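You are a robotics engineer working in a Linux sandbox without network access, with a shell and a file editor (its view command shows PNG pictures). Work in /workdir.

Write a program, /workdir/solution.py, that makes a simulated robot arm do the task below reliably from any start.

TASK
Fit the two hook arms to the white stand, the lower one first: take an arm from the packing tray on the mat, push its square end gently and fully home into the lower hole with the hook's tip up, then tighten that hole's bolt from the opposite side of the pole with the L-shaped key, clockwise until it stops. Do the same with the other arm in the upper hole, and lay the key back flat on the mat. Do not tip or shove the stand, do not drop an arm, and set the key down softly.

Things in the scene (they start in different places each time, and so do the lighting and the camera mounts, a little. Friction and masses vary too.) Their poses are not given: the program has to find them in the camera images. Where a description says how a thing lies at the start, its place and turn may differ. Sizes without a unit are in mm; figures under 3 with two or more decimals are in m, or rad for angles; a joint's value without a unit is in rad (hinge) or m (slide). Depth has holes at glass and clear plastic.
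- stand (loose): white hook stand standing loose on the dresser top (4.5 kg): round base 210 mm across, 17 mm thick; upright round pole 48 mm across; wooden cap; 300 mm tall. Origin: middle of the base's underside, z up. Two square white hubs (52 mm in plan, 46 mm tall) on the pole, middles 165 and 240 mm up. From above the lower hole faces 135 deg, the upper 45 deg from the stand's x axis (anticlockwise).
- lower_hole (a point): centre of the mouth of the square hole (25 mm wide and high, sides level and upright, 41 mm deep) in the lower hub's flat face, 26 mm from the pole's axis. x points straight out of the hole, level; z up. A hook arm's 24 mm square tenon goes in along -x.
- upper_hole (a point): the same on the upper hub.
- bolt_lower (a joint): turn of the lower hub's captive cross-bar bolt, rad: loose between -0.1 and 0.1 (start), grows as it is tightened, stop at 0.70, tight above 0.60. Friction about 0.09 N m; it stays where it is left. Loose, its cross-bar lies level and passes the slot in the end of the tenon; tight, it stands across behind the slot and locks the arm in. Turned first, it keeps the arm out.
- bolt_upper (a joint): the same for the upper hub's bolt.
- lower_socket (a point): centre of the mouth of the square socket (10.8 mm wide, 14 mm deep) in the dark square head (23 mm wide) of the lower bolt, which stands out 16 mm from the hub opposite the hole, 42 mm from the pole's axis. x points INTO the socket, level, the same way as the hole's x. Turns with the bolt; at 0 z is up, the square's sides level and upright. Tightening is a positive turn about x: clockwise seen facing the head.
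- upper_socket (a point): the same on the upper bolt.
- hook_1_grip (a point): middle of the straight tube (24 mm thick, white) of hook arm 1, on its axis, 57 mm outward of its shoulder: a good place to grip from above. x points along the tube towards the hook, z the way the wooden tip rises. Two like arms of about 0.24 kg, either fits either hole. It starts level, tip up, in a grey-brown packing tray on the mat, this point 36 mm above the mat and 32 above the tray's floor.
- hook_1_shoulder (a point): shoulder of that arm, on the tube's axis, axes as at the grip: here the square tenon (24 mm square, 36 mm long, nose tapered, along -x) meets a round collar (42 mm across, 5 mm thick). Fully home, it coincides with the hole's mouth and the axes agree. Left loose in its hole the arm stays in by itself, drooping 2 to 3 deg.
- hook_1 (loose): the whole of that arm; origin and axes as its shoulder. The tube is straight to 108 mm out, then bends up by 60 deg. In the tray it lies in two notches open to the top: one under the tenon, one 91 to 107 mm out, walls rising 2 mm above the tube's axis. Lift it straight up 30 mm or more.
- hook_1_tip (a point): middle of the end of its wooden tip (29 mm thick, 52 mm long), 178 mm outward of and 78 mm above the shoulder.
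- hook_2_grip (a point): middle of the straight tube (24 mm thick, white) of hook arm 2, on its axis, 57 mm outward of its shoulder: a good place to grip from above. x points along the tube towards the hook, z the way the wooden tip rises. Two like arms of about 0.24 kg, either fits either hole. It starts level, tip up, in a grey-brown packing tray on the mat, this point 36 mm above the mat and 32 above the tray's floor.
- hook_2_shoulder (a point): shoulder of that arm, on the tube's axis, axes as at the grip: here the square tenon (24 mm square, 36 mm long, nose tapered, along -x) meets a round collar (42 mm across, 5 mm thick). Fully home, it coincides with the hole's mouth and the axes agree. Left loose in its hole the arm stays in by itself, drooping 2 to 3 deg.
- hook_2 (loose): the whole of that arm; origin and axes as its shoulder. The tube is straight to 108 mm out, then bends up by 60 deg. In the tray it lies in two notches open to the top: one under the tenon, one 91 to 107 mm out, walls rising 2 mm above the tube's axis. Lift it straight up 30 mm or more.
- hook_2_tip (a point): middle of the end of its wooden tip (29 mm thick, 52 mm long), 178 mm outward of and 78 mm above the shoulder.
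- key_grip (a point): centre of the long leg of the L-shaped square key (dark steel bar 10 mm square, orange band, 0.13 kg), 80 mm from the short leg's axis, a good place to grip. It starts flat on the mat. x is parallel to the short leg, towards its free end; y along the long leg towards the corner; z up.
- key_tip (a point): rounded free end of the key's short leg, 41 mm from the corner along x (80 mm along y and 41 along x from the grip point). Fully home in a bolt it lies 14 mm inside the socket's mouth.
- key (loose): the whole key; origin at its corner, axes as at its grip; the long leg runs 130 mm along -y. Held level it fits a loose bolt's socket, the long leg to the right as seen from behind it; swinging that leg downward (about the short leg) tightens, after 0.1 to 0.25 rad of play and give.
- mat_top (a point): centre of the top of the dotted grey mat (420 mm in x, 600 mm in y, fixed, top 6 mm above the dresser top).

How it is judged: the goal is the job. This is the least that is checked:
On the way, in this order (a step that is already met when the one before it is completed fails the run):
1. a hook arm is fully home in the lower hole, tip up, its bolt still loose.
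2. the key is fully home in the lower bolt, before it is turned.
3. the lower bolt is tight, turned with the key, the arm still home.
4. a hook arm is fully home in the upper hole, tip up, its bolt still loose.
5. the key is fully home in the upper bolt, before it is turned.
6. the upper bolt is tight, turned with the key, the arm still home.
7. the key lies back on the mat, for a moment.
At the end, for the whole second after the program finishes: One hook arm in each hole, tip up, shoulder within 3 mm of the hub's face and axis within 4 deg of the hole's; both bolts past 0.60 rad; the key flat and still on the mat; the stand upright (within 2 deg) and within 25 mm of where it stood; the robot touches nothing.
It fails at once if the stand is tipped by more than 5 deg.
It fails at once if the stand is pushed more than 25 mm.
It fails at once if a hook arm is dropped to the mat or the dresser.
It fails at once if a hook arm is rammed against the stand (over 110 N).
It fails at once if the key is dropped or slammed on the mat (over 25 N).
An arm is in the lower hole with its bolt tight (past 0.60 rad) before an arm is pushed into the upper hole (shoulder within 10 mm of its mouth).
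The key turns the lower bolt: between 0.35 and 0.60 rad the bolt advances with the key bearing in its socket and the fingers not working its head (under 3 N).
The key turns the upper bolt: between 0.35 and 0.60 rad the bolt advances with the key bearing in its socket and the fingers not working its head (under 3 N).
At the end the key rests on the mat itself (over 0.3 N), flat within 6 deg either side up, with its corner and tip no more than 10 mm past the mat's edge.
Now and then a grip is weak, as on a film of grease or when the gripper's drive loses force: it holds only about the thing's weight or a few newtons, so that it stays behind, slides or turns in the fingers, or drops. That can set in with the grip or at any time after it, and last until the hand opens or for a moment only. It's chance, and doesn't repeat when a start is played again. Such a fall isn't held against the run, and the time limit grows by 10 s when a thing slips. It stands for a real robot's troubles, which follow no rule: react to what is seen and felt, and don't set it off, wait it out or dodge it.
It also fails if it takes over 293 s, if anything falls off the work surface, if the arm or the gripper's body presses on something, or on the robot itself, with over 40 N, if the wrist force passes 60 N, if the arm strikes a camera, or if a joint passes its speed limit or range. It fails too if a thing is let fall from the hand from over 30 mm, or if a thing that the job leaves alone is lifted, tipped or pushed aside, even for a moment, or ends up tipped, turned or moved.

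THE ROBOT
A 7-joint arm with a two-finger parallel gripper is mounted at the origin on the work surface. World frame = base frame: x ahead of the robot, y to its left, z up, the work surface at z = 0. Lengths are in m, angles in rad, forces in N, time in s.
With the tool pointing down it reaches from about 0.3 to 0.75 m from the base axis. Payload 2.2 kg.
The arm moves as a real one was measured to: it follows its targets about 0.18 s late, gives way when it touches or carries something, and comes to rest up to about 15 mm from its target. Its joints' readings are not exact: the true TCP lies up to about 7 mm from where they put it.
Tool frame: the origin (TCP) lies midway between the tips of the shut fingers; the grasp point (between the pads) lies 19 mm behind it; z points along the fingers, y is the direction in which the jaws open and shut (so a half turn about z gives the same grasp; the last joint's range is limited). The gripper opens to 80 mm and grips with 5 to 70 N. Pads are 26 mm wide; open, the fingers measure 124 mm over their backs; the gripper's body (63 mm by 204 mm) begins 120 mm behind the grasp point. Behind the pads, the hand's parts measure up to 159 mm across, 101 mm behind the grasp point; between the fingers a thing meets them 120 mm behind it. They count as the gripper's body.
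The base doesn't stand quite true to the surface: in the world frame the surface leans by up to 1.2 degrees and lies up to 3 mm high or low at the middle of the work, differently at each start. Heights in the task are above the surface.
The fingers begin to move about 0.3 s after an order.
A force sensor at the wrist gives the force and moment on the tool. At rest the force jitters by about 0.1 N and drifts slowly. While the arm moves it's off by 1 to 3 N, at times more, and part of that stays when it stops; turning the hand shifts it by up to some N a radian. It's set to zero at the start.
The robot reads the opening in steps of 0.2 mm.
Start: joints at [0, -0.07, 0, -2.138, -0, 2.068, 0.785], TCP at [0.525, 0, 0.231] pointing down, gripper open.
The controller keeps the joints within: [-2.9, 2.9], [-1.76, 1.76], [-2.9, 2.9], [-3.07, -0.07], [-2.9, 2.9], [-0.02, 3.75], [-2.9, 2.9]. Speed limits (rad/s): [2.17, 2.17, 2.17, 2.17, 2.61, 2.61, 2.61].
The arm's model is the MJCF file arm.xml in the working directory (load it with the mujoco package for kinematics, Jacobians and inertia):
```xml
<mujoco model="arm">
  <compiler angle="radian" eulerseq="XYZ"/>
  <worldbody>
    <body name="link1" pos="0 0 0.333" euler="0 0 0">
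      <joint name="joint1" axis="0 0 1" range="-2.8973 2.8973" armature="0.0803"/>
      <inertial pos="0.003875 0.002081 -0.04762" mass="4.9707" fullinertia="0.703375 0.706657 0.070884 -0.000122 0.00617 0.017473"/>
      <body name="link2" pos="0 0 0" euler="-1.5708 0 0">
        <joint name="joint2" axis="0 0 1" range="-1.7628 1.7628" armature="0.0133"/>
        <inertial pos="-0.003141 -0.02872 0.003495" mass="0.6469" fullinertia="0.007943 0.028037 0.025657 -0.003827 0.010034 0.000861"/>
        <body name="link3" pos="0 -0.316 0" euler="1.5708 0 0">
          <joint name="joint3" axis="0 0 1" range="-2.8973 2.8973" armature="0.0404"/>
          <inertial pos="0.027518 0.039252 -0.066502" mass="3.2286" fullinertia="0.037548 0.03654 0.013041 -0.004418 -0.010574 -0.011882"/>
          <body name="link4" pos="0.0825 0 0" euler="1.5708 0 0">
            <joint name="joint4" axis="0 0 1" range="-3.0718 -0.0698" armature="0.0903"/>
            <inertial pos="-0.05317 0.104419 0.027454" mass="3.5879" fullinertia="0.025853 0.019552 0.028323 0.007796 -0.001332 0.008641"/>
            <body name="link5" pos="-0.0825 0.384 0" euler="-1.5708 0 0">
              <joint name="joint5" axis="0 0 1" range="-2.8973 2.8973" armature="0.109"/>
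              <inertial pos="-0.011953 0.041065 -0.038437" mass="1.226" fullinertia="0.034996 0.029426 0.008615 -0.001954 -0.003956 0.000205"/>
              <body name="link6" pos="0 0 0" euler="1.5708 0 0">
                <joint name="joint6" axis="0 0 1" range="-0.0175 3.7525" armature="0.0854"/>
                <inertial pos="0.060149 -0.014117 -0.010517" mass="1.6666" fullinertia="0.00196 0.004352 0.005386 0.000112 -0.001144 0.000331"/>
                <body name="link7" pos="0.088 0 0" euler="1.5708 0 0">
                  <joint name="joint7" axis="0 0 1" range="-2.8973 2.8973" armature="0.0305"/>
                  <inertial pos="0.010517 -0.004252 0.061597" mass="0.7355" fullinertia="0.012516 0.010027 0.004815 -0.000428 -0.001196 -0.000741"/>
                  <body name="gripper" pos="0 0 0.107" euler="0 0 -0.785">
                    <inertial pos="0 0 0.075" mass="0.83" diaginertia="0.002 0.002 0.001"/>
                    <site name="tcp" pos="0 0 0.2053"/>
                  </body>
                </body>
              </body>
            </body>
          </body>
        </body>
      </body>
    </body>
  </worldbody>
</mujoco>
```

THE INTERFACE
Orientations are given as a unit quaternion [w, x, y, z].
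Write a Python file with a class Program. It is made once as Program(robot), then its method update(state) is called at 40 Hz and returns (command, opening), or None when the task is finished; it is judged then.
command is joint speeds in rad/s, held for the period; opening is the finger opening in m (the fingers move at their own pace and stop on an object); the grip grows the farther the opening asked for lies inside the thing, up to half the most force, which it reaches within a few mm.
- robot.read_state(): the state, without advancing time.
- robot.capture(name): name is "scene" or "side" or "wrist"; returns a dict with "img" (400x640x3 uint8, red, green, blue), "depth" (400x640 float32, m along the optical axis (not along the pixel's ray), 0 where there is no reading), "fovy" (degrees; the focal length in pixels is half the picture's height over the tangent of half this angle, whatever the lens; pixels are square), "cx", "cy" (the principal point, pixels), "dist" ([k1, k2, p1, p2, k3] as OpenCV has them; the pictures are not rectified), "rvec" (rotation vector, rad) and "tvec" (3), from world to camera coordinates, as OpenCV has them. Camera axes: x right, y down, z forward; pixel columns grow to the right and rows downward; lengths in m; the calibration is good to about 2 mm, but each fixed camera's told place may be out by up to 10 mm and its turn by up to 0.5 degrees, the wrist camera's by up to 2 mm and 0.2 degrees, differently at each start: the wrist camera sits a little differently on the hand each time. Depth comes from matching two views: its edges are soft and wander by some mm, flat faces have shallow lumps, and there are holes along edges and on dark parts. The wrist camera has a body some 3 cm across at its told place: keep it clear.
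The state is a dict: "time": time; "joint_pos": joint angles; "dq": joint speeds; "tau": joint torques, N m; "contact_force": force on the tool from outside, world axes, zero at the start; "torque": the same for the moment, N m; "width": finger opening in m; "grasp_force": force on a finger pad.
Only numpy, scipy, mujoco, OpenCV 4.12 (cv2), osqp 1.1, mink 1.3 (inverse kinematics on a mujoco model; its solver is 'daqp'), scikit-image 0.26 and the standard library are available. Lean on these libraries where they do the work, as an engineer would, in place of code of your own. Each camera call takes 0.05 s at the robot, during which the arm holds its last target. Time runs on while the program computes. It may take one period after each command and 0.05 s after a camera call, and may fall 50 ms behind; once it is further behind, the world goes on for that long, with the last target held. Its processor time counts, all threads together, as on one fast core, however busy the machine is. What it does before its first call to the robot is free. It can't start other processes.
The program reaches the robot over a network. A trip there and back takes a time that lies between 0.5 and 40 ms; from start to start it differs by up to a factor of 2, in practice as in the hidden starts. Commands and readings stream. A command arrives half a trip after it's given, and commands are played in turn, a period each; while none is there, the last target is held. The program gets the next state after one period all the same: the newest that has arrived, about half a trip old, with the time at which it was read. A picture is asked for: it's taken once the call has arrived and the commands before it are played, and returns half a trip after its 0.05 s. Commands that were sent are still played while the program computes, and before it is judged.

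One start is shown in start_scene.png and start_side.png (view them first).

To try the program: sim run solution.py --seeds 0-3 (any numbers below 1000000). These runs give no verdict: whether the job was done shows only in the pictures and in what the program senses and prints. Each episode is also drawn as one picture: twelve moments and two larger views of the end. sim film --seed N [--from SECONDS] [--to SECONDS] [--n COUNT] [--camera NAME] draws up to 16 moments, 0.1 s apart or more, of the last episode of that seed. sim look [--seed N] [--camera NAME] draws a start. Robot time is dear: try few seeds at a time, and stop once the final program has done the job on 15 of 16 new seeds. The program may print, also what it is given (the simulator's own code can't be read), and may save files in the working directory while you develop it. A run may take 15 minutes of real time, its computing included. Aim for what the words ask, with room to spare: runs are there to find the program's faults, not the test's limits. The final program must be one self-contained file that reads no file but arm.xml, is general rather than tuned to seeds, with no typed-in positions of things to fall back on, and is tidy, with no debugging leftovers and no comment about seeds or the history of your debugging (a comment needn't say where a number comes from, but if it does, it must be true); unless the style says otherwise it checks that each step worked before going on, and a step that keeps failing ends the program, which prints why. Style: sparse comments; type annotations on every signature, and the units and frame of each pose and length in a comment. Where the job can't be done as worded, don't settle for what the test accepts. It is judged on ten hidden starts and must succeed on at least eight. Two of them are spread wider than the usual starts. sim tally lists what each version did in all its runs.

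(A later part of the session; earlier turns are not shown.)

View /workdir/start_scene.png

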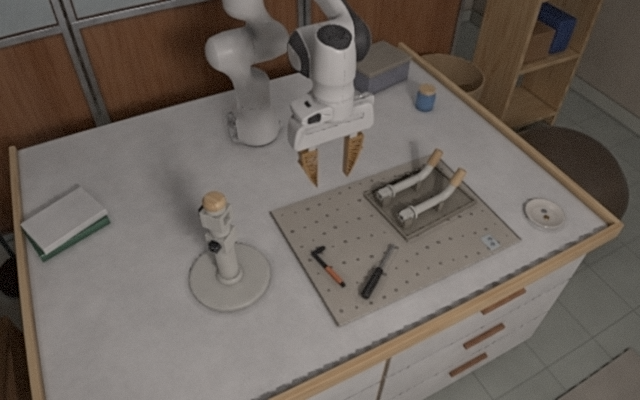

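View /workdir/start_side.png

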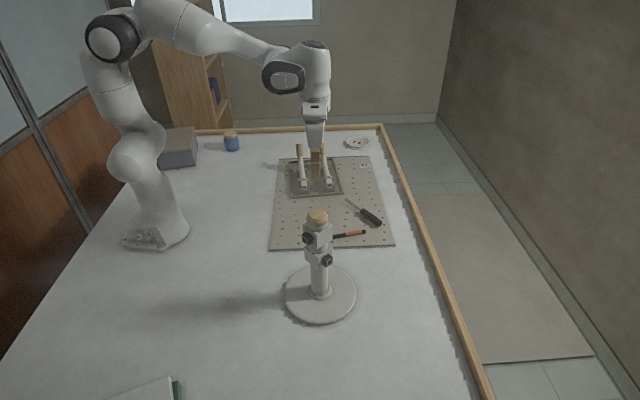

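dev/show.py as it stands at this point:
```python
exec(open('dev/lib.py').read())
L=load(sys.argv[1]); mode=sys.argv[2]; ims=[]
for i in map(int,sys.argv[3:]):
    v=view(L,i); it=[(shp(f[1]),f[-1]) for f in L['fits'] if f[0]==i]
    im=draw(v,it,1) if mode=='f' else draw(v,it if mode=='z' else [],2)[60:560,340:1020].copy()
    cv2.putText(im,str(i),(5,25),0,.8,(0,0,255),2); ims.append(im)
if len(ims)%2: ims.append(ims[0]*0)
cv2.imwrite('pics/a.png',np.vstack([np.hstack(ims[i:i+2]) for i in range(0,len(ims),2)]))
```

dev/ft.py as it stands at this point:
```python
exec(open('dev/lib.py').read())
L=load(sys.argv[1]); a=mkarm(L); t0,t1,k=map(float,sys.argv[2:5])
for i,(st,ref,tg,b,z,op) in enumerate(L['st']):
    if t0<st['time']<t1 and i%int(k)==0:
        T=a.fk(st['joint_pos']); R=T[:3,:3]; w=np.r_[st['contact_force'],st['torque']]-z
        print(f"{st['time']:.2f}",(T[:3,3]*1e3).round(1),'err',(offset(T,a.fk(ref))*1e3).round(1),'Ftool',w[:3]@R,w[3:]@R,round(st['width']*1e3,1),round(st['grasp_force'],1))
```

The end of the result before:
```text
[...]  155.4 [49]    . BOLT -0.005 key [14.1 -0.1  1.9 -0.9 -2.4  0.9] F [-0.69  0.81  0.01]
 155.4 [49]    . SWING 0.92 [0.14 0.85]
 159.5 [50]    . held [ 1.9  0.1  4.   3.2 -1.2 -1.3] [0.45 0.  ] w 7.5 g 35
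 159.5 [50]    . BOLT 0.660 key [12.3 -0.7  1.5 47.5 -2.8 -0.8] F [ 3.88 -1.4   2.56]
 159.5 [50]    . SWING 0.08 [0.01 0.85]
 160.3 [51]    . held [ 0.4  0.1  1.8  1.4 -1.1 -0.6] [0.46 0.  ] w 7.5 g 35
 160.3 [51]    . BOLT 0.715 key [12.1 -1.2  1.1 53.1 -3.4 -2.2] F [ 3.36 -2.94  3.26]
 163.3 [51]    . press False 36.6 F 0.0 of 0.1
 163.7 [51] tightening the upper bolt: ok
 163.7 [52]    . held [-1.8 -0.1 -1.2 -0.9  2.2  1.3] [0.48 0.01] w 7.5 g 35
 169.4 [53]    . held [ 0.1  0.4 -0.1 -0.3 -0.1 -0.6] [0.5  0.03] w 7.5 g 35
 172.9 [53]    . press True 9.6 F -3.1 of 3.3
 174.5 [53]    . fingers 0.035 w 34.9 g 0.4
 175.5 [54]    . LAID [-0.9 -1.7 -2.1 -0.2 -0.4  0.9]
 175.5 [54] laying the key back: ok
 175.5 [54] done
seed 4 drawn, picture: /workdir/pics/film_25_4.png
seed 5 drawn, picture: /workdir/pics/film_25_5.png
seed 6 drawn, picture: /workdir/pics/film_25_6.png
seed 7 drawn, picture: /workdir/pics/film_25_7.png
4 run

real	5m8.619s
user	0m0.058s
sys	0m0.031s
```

```bash
cd /workdir; python dev/show.py 6 f 33 34 35 36 ; cp pics/a.png pics/b.png; python dev/show.py 4 f 20 21 23 37 48 53; python dev/ft.py 4 56 63 10;python dev/ft.py 4 136 141 8; sim film --seed 4 --from 56 --to 62 --n 4 --camera side
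```

View /workdir/pics/a.png

View /workdir/pics/b.png

```text
picture: /workdir/pics/part_0_4.png
Traceback (most recent call last):
  File "/workdir/dev/ft.py", line 5, in <module>
    T=a.fk(st['joint_pos']); R=T[:3,:3]; w=np.r_[st['contact_force'],st['torque']]-z
                                           ~~~~~~~~~~~~~~~~~~~~~~~~~~~~~~~~~~~~~~~^~
ValueError: operands could not be broadcast together with shapes (6,) (3,) 
Traceback (most recent call last):
  File "/workdir/dev/ft.py", line 5, in <module>
    T=a.fk(st['joint_pos']); R=T[:3,:3]; w=np.r_[st['contact_force'],st['torque']]-z
                                           ~~~~~~~~~~~~~~~~~~~~~~~~~~~~~~~~~~~~~~~^~
ValueError: operands could not be broadcast together with shapes (6,) (3,)
```

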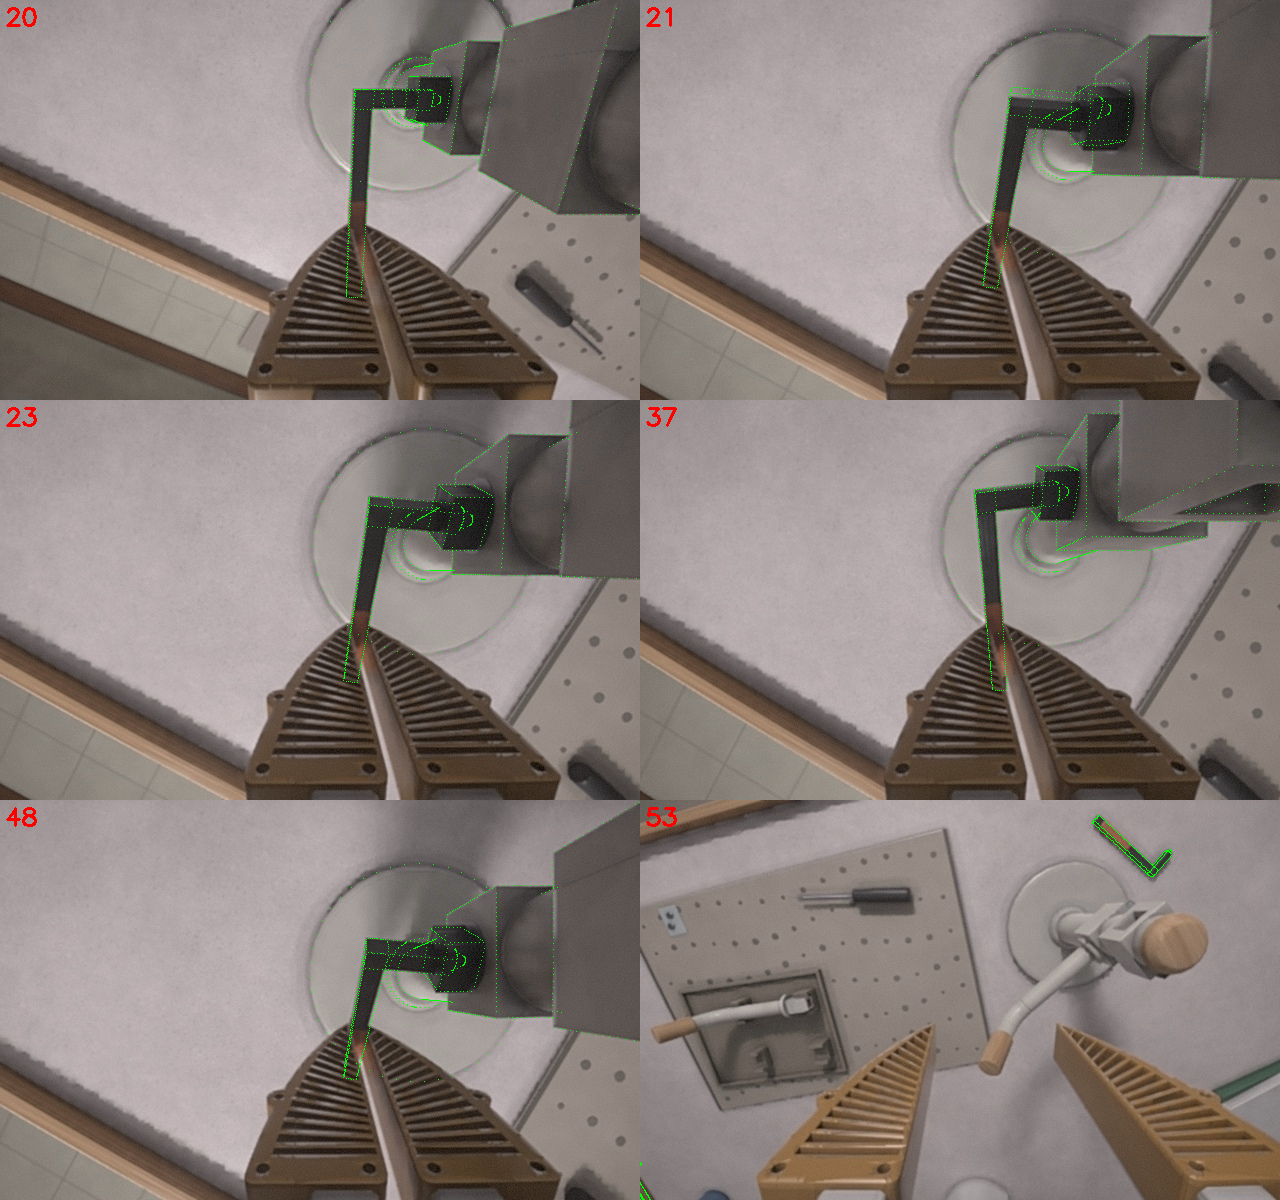

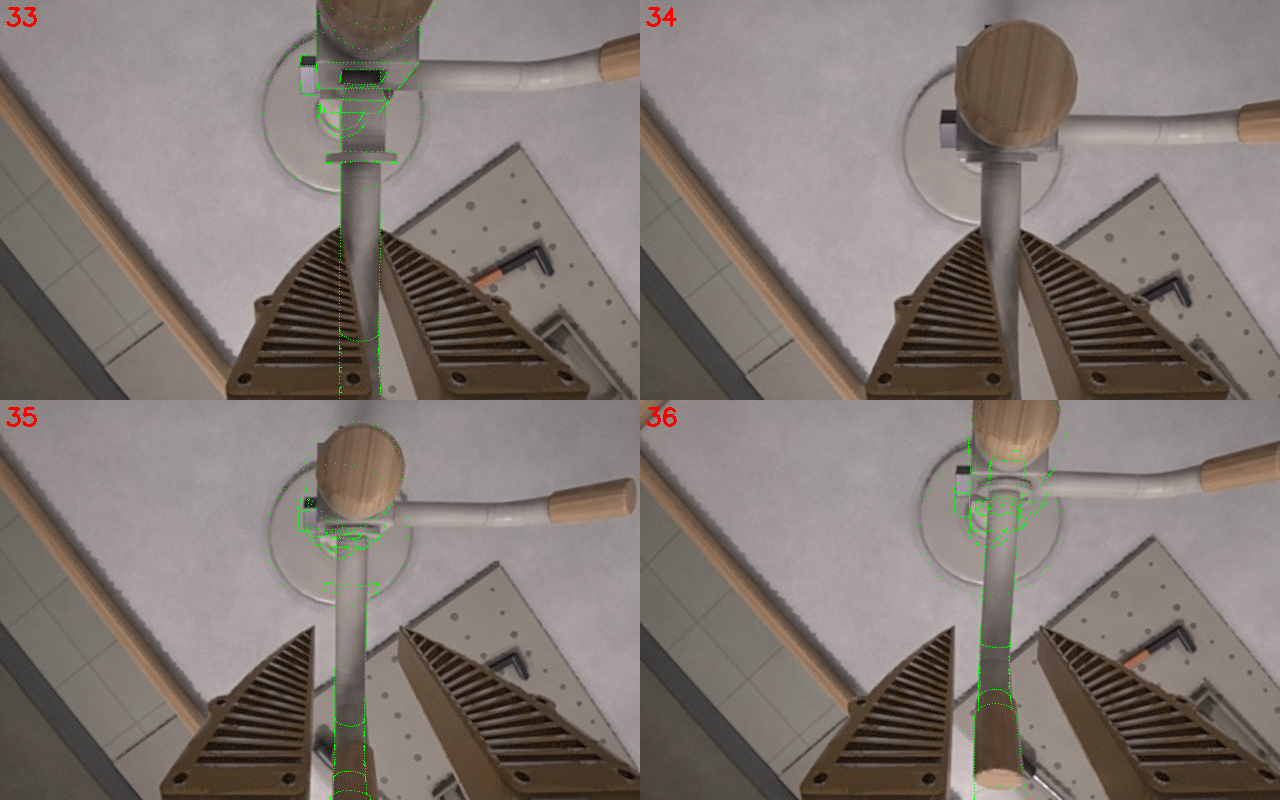

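```bash
cd /workdir; sed -i "s/w=np.r_\[st\['contact_force'\],st\['torque'\]\]-z/w=st['contact_force']-z/; s/w\[3:\]@R,/ref,/" dev/ft.py; python dev/ft.py 4 56 61 10;python dev/ft.py 4 136 141 10; python dev/ft.py 7 86.5 92 12;  python dev/ft.py 7 155 161 12
```

View /workdir/pics/part_0_4.png

```text
56.01 [ 694.8 -301.7  164.2] err [-4.6 -4.3 -3.  12.1 -5.9 -5.6] Ftool [-1.85 -1.34 -0.9 ] [-0.06  0.76 -0.56 -1.21  0.45  1.93  2.77] 7.5 35.0
56.26 [ 694.8 -301.7  164.2] err [-4.6 -4.3 -3.  12.2 -5.9 -5.6] Ftool [-1.68 -0.79 -0.4 ] [-0.06  0.76 -0.56 -1.21  0.45  1.93  2.77] 8.8 6.0
56.51 [ 694.8 -301.7  164.2] err [-4.4 -4.3 -1.1 12.1  2.5 -5.7] Ftool [-1.18 -0.71 -0.54] [-0.06  0.77 -0.56 -1.2   0.44  1.92  2.78] 9.2 4.5
56.76 [ 694.4 -300.7  156. ] err [-3.9 -5.5 -2.7 18.5  7.6 -8.3] Ftool [-0.79 -0.68 -0.61] [-0.06  0.8  -0.56 -1.17  0.43  1.91  2.79] 9.2 4.5
57.01 [ 693.8 -302.8  150.2] err [-4.6 -4.1 -2.1 16.4  6.1 -8.3] Ftool [-0.6  -0.61 -2.21] [-0.04  0.83 -0.59 -1.14  0.43  1.89  2.8 ] 9.2 4.5
57.26 [ 693.  -303.9  145.1] err [-4.5 -3.6 -0.9 13.2  2.  -4.4] Ftool [ 0.18  0.45 -3.03] [-0.02  0.87 -0.64 -1.11  0.46  1.86  2.8 ] 9.2 4.4
57.51 [ 691.6 -305.   138.9] err [-4.6 -3.4 -0.9 11.  -1.8 -3.8] Ftool [ 1.02  0.65 -3.02] [ 0.    0.9  -0.68 -1.08  0.48  1.83  2.8 ] 9.2 4.4
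57.76 [ 689.9 -306.9  133. ] err [-4.8 -2.7 -0.6  8.9 -3.4 -4.9] Ftool [ 1.32  1.28 -3.04] [ 0.02  0.94 -0.72 -1.05  0.5   1.81  2.8 ] 9.2 4.5
58.01 [ 688.  -308.6  127.4] err [-4.8 -2.3 -0.2  8.4 -3.  -6. ] Ftool [ 2.14  1.39 -3.77] [ 0.03  0.98 -0.76 -1.02  0.52  1.78  2.8 ] 9.2 4.7
58.26 [ 685.9 -310.1  122.3] err [-4.4 -2.1  0.5  8.3 -1.8 -6.3] Ftool [ 3.46  2.24 -3.78] [ 0.04  1.02 -0.8  -0.99  0.54  1.75  2.8 ] 9.2 4.8
58.51 [ 683.6 -311.6  117.4] err [-3.9 -2.1  1.2  8.  -0.8 -5.9] Ftool [ 4.22  1.99 -4.64] [ 0.05  1.06 -0.84 -0.96  0.56  1.73  2.8 ] 9.2 4.9
58.76 [ 680.9 -313.2  112.6] err [-3.3 -2.1  1.9  7.6  0.2 -4. ] Ftool [ 4.63  2.6  -4.61] [ 0.06  1.09 -0.88 -0.93  0.58  1.7   2.8 ] 9.2 5.0
59.01 [ 679.9 -314.2  110.2] err [ -4.   -1.8  -0.2   6.4 -10.5  -1.9] Ftool [ 5.88  3.52 -5.26] [ 0.06  1.1  -0.88 -0.93  0.59  1.7   2.8 ] 9.2 5.3
59.26 [ 680.  -314.2  110.3] err [ -3.9  -1.7  -0.1   6.2 -10.4  -1.8] Ftool [ 6.06  3.84 -5.27] [ 0.06  1.1  -0.88 -0.93  0.59  1.7   2.8 ] 9.2 5.3
59.71 [ 680.  -314.2  110.3] err [ -3.9  -1.7  -0.1   6.1 -10.4  -1.7] Ftool [ 6.04  3.5  -5.12] [ 0.06  1.1  -0.88 -0.93  0.59  1.7   2.8 ] 9.2 5.3
59.96 [ 680.  -314.2  110.3] err [ -3.9  -1.7  -0.1   6.2 -10.4  -1.7] Ftool [ 5.89  3.52 -5.25] [ 0.06  1.1  -0.88 -0.93  0.59  1.7   2.8 ] 9.2 5.3
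60.21 [ 680.  -314.2  110.3] err [ -3.9  -1.8  -0.1   6.2 -10.4  -1.7] Ftool [ 5.85  3.71 -5.15] [ 0.06  1.1  -0.88 -0.93  0.59  1.7   2.8 ] 9.2 5.3
60.46 [ 680.  -314.1  110.3] err [ -3.9  -1.8  -0.    6.2 -10.2  -1.8] Ftool [ 6.21  3.74 -5.31] [ 0.06  1.1  -0.88 -0.93  0.59  1.7   2.8 ] 9.2 5.3
60.71 [ 680.2 -314.1  110.4] err [ -3.7  -1.7   0.1   6.  -10.   -1.6] Ftool [ 6.5   3.74 -5.53] [ 0.06  1.1  -0.88 -0.93  0.59  1.7   2.8 ] 9.2 5.3
136.21 [ 678.8 -308.2  132.3] err [-4.3 -4.  -3.2 13.  -5.6 -4.7] Ftool [-1.09 -0.98 -0.51] [ 0.09  1.03 -0.93 -1.02  0.68  1.71  2.71] 7.9 10.6
136.46 [ 678.8 -308.2  132.3] err [-4.1 -4.  -2.7 13.1 -2.8 -4.6] Ftool [-0.54 -0.03 -0.15] [ 0.09  1.03 -0.93 -1.02  0.68  1.71  2.71] 9.0 3.1
136.71 [ 676.3 -308.5  126.6] err [-3.8 -5.1 -3.6 19.6  6.4 -8.2] Ftool [ 1.28 -0.15 -1.02] [ 0.08  1.05 -0.94 -0.99  0.67  1.69  2.72] 9.0 3.1
136.96 [ 674.1 -311.3  122.9] err [ -4.3  -3.9  -2.9  18.7   7.1 -10.4] Ftool [-0.14 -0.04 -2.14] [ 0.08  1.07 -0.94 -0.96  0.65  1.68  2.74] 9.0 3.0
137.21 [ 672.5 -313.1  120.2] err [-3.8 -3.4 -1.1 15.5  6.9 -9.6] Ftool [-0.02  1.16 -2.48] [ 0.07  1.09 -0.94 -0.93  0.64  1.66  2.75] 9.0 3.0
137.46 [ 669.4 -315.7  116. ] err [-4.3 -2.8 -1.3 13.4  3.  -8. ] Ftool [ 0.35  1.48 -3.29] [ 0.06  1.12 -0.94 -0.9   0.63  1.64  2.76] 9.0 3.0
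137.71 [ 666.4 -318.2  112.3] err [-4.5 -2.4 -1.2 12.2  1.2 -6.6] Ftool [ 2.17  2.19 -3.97] [ 0.05  1.14 -0.94 -0.87  0.62  1.62  2.77] 9.0 3.0
137.96 [ 664.  -320.2  109.5] err [-5.1 -2.1 -2.1 10.5 -8.8 -5.5] Ftool [ 2.48  2.71 -4.69] [ 0.05  1.15 -0.95 -0.85  0.61  1.61  2.78] 9.0 3.2
138.21 [ 664.9 -320.5  110.2] err [-4.6 -1.3 -1.2  8.1 -8.1 -4.8] Ftool [ 2.8   2.69 -4.  ] [ 0.05  1.15 -0.95 -0.85  0.61  1.61  2.78] 9.0 3.2
138.46 [ 665.4 -320.3  110.5] err [-4.2 -1.2 -0.8  7.1 -7.8 -4. ] Ftool [ 3.27  3.01 -4.42] [ 0.05  1.15 -0.95 -0.85  0.61  1.61  2.78] 9.0 3.2
138.82 [ 665.4 -320.3  110.5] err [ -4.3  -1.2  -1.6   6.  -19.8  -3.9] Ftool [ 3.59  3.03 -4.15] [ 0.05  1.14 -0.95 -0.88  0.61  1.62  2.77] 9.0 3.2
139.07 [ 671.9 -320.   112.9] err [  0.1   3.   -2.8  -5.6 -34.5  -4.3] Ftool [ 0.58 -0.39 -0.99] [ 0.09  1.07 -0.94 -1.02  0.65  1.7   2.72] 9.0 2.9
139.32 [ 677.5 -320.1  111.4] err [  4.7   6.3  -4.3 -15.2   1.9   0.8] Ftool [ 0.58 -0.97 -0.2 ] [ 0.1   1.06 -0.94 -1.04  0.66  1.71  2.71] 9.0 3.6
139.57 [ 678.  -318.6  111.2] err [  5.9   5.3  -4.3 -15.1   1.7   3. ] Ftool [-0.1  -0.64 -0.  ] [ 0.1   1.06 -0.94 -1.04  0.66  1.71  2.71] 9.2 4.2
139.82 [ 678.9 -319.6  111.6] err [  6.1   6.5  -4.  -18.9   3.    2.7] Ftool [ 0.72 -2.17 -0.28] [ 0.1   1.06 -0.94 -1.04  0.66  1.71  2.71] 7.1 34.9
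140.07 [ 679.  -321.   112.2] err [  5.3   3.8  -3.4 -20.7   2.9   7.1] Ftool [-0.28 -0.71  0.49] [ 0.08  1.07 -0.94 -1.    0.66  1.7   2.72] 7.1 34.7
140.32 [ 679.4 -324.1  111.8] err [  4.    0.4  -4.  -14.8   0.4   9.7] Ftool [-0.51  0.14  0.2 ] [ 0.05  1.09 -0.93 -0.95  0.66  1.68  2.72] 7.1 34.7
140.57 [ 681.8 -329.5  113.8] err [  2.9   0.1  -2.2 -12.2   2.6   6.3] Ftool [0.39 0.24 0.88] [ 0.01  1.11 -0.92 -0.89  0.67  1.66  2.73] 7.1 34.7
140.82 [ 684.6 -335.5  116. ] err [ 1.7  0.4 -0.2 -9.4  6.6  1.3] Ftool [-1.17  0.21  0.18] [-0.03  1.14 -0.91 -0.82  0.67  1.64  2.74] 1.3 35.0
86.55 [ 603.  -258.6  170.6] err [-1.1 -3.7  0.   0.  -0.  -1.5] Ftool [ 0.06 -2.33  0.25] [-0.45  0.33  0.01 -1.78  0.11  2.17  2.76] 7.5 35.0
86.85 [ 603.2 -258.9  169.6] err [-1.2 -3.7 -1.   0.9 -0.6 -1.9] Ftool [ 0.04 -1.48 -0.78] [-0.45  0.34  0.01 -1.78  0.11  2.17  2.76] 7.5 35.0
87.28 [ 603.4 -258.2  164.4] err [-0.6 -4.2  1.3  3.4 32.2  0.1] Ftool [-1.3  -1.74 -1.16] [-0.28  0.38 -0.16 -1.73  0.09  2.12  2.8 ] 7.5 35.0
87.58 [ 603.4 -258.7  155. ] err [-0.5 -3.9 -0.5  7.2 26.3  1.7] Ftool [-1.32 -0.97 -3.23] [-0.06  0.45 -0.38 -1.67  0.12  2.07  2.8 ] 7.5 35.0
87.88 [ 602.7 -259.3  147.8] err [-0.4 -3.9 -0.1  8.3 23.5  0.2] Ftool [-0.45 -1.81 -2.37] [ 0.09  0.53 -0.55 -1.61  0.15  2.01  2.8 ] 7.5 35.0
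88.18 [ 601.5 -260.3  140.5] err [-0.2 -3.9  0.1  7.  19.  -0.7] Ftool [ 0.6  -1.11 -2.34] [ 0.19  0.62 -0.67 -1.55  0.18  1.95  2.8 ] 7.5 35.0
88.48 [ 599.9 -261.8  133.5] err [-0.2 -3.7  0.4  4.9 16.4 -2. ] Ftool [ 0.03  0.49 -1.98] [ 0.26  0.71 -0.75 -1.48  0.2   1.88  2.8 ] 7.5 35.0
88.78 [ 597.8 -263.6  126.8] err [-0.2 -3.6  0.8  4.4 16.9 -1.8] Ftool [ 0.24  0.4  -2.06] [ 0.31  0.81 -0.83 -1.41  0.23  1.82  2.8 ] 7.5 35.0
89.08 [ 595.2 -265.6  120.4] err [-0.1 -3.6  1.3  3.9 17.3 -0.6] Ftool [ 0.46  1.23 -1.95] [ 0.34  0.91 -0.88 -1.34  0.25  1.75  2.8 ] 7.5 35.0
89.38 [ 592.1 -267.9  114. ] err [-0.1 -3.7  1.5  4.1 17.7  0.2] Ftool [ 0.41  1.36 -2.14] [ 0.35  1.   -0.94 -1.26  0.26  1.68  2.8 ] 7.5 35.0
89.68 [ 588.6 -270.7  107.8] err [-0.1 -3.7  1.4  5.6 18.6  0.6] Ftool [ 0.39  1.91 -2.44] [ 0.36  1.1  -0.98 -1.18  0.28  1.61  2.8 ] 7.5 35.0
89.98 [ 584.7 -273.6  102.2] err [-0.1 -3.8  1.6  4.6 18.4  0.3] Ftool [ 0.72  2.43 -2.16] [ 0.35  1.19 -1.03 -1.08  0.29  1.54  2.8 ] 7.5 35.0
90.28 [ 580.2 -277.1   96.7] err [-0.1 -3.8  1.3  5.5 18.5  0.1] Ftool [ 1.03  3.6  -2.74] [ 0.33  1.29 -1.07 -0.98  0.31  1.46  2.8 ] 7.5 35.0
90.58 [ 575.5 -280.8   91.8] err [-0.2 -3.8 -0.   6.6  5.4 -0. ] Ftool [ 1.67  2.07 -4.33] [ 0.31  1.37 -1.12 -0.88  0.32  1.39  2.8 ] 7.5 35.1
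90.88 [ 575.  -282.    91.3] err [ -0.5  -3.2  -1.2   6.5 -11.8  -0.2] Ftool [ 0.    3.66 -2.98] [ 0.31  1.37 -1.12 -0.88  0.32  1.39  2.8 ] 7.5 35.1
91.18 [ 574.8 -282.2   91.2] err [-0.6 -3.1 -1.4  8.4 -9.4 -0.1] Ftool [-0.37  3.43 -3.14] [ 0.31  1.37 -1.12 -0.88  0.32  1.39  2.8 ] 7.5 35.1
91.61 [ 575.3 -282.    91.6] err [ -0.5  -2.8  -2.3   7.7 -21.6  -0.2] Ftool [-0.38  4.13 -2.54] [ 0.31  1.36 -1.12 -0.9   0.33  1.4   2.79] 7.5 35.1
91.91 [ 580.7 -279.3   96.2] err [ -0.1  -0.2  -2.6   6.  -32.5  -5. ] Ftool [ 0.63  2.57 -2.74] [ 0.36  1.28 -1.12 -1.02  0.37  1.48  2.77] 7.5 35.0
155.07 [ 482.5 -362.7  234.4] err [-0.1 -4.8 -0.7 -0.5 -0.8 -1.7] Ftool [ 0.28 -2.06 -0.32] [-0.67  0.06  0.02 -1.99 -0.01  2.17 -2.11] 7.5 35.1
155.38 [ 481.6 -363.3  234.8] err [ 0.2 -4.5 -0.5 -0.6 -0.3 -3.3] Ftool [ 0.58 -0.51  0.13] [-0.67  0.06  0.02 -2.   -0.01  2.17 -2.11] 7.5 35.0
155.82 [ 479.8 -363.1  233.6] err [-0.5 -3.3  3.2 -2.9 32.9 -7.3] Ftool [-0.45 -0.4  -0.11] [-0.68  0.11  0.02 -1.94  0.01  2.1  -2.12] 7.5 34.9
156.12 [ 478.4 -363.5  226.2] err [ -0.5  -1.9   2.1   0.2  24.5 -14.7] Ftool [ 0.79 -0.88 -0.99] [-0.68  0.17  0.02 -1.85  0.03  2.01 -2.13] 7.5 34.9
156.42 [ 477.6 -362.7  220.6] err [ -0.4  -1.6   2.8   3.2  20.9 -14.5] Ftool [ 0.53  0.36 -1.27] [-0.69  0.23  0.02 -1.77  0.04  1.92 -2.15] 7.5 34.9
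156.72 [ 476.7 -361.5  214.6] err [ -0.2  -1.6   2.8   3.4  19.  -11.1] Ftool [ 0.66  1.31 -1.48] [-0.7   0.3   0.02 -1.68  0.05  1.83 -2.15] 7.5 34.9
157.02 [ 475.5 -359.8  208.7] err [-0.1 -1.7  2.9  3.5 18.7 -7.4] Ftool [ 0.34  1.8  -3.6 ] [-0.7   0.37  0.02 -1.59  0.07  1.74 -2.16] 7.5 34.9
157.32 [ 474.1 -357.9  203.1] err [ 0.2 -1.7  3.1  3.7 19.5 -4.1] Ftool [ 0.76  2.02 -3.79] [-0.71  0.44  0.02 -1.5   0.08  1.64 -2.16] 7.5 35.0
157.62 [ 472.2 -355.5  197.6] err [ 0.3 -1.6  3.2  3.7 20.4 -1.6] Ftool [-0.25  2.92 -3.99] [-0.72  0.51  0.02 -1.4   0.09  1.55 -2.17] 7.5 35.0
157.92 [ 470.  -352.7  192. ] err [ 0.5 -1.5  2.9  3.4 20.8 -0.4] Ftool [-0.1   2.69 -3.81] [-0.72  0.59  0.03 -1.3   0.1   1.45 -2.17] 7.5 35.0
158.22 [ 467.3 -349.3  186.4] err [ 0.6 -1.5  2.2  3.  20.2  1.8] Ftool [ 0.25  3.04 -4.32] [-0.73  0.67  0.03 -1.18  0.11  1.36 -2.16] 7.5 35.0
158.52 [ 464.5 -345.8  181.5] err [ 0.7 -1.4  1.8  2.6 20.6  4.9] Ftool [ 0.19  3.77 -4.51] [-0.74  0.76  0.03 -1.06  0.11  1.25 -2.16] 7.5 35.1
158.82 [ 461.1 -341.9  177.1] err [ 0.7 -1.   1.5  1.5 20.2  2.4] Ftool [ 0.26  5.18 -5.27] [-0.74  0.87  0.04 -0.91  0.12  1.14 -2.15] 7.5 35.1
159.12 [ 459.5 -339.8  175. ] err [  0.1  -1.   -1.3   1.5 -10.1   0.9] Ftool [-0.09  3.74 -3.36] [-0.74  0.88  0.04 -0.9   0.12  1.13 -2.15] 7.5 35.0
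159.42 [ 459.9 -340.6  175.7] err [ 0.3 -0.9 -0.2  2.1 -6.8  0.5] Ftool [ 0.54  4.05 -3.02] [-0.74  0.88  0.04 -0.9   0.12  1.13 -2.15] 7.5 35.0
159.86 [ 459.2 -340.1  175.2] err [ 0.9 -0.6  3.1  0.4 34.9  0.7] Ftool [-0.56  4.46 -3.26] [-0.75  0.96  0.05 -0.77  0.13  1.04 -2.14] 7.5 35.1
160.16 [ 455.1 -334.8  169.9] err [ -0.3  -0.5  -3.7  -1.2 -15.4  -0.7] Ftool [ 2.92  4.6  -5.01] [-0.75  1.01  0.05 -0.7   0.13  1.   -2.13] 7.5 35.0
160.57 [ 455.9 -336.   171.2] err [ -0.2  -0.5  -2.    0.2 -11.4  -0.7] Ftool [ 0.81  4.01 -2.95] [-0.75  1.    0.05 -0.71  0.13  1.   -2.13] 7.5 35.0
160.88 [ 457.8 -339.1  173.8] err [ -0.5   0.5  -1.9   0.9 -34.4  -3.3] Ftool [ 0.8   3.49 -1.56] [-0.74  0.89  0.04 -0.88  0.13  1.12 -2.15] 7.5 35.0
```

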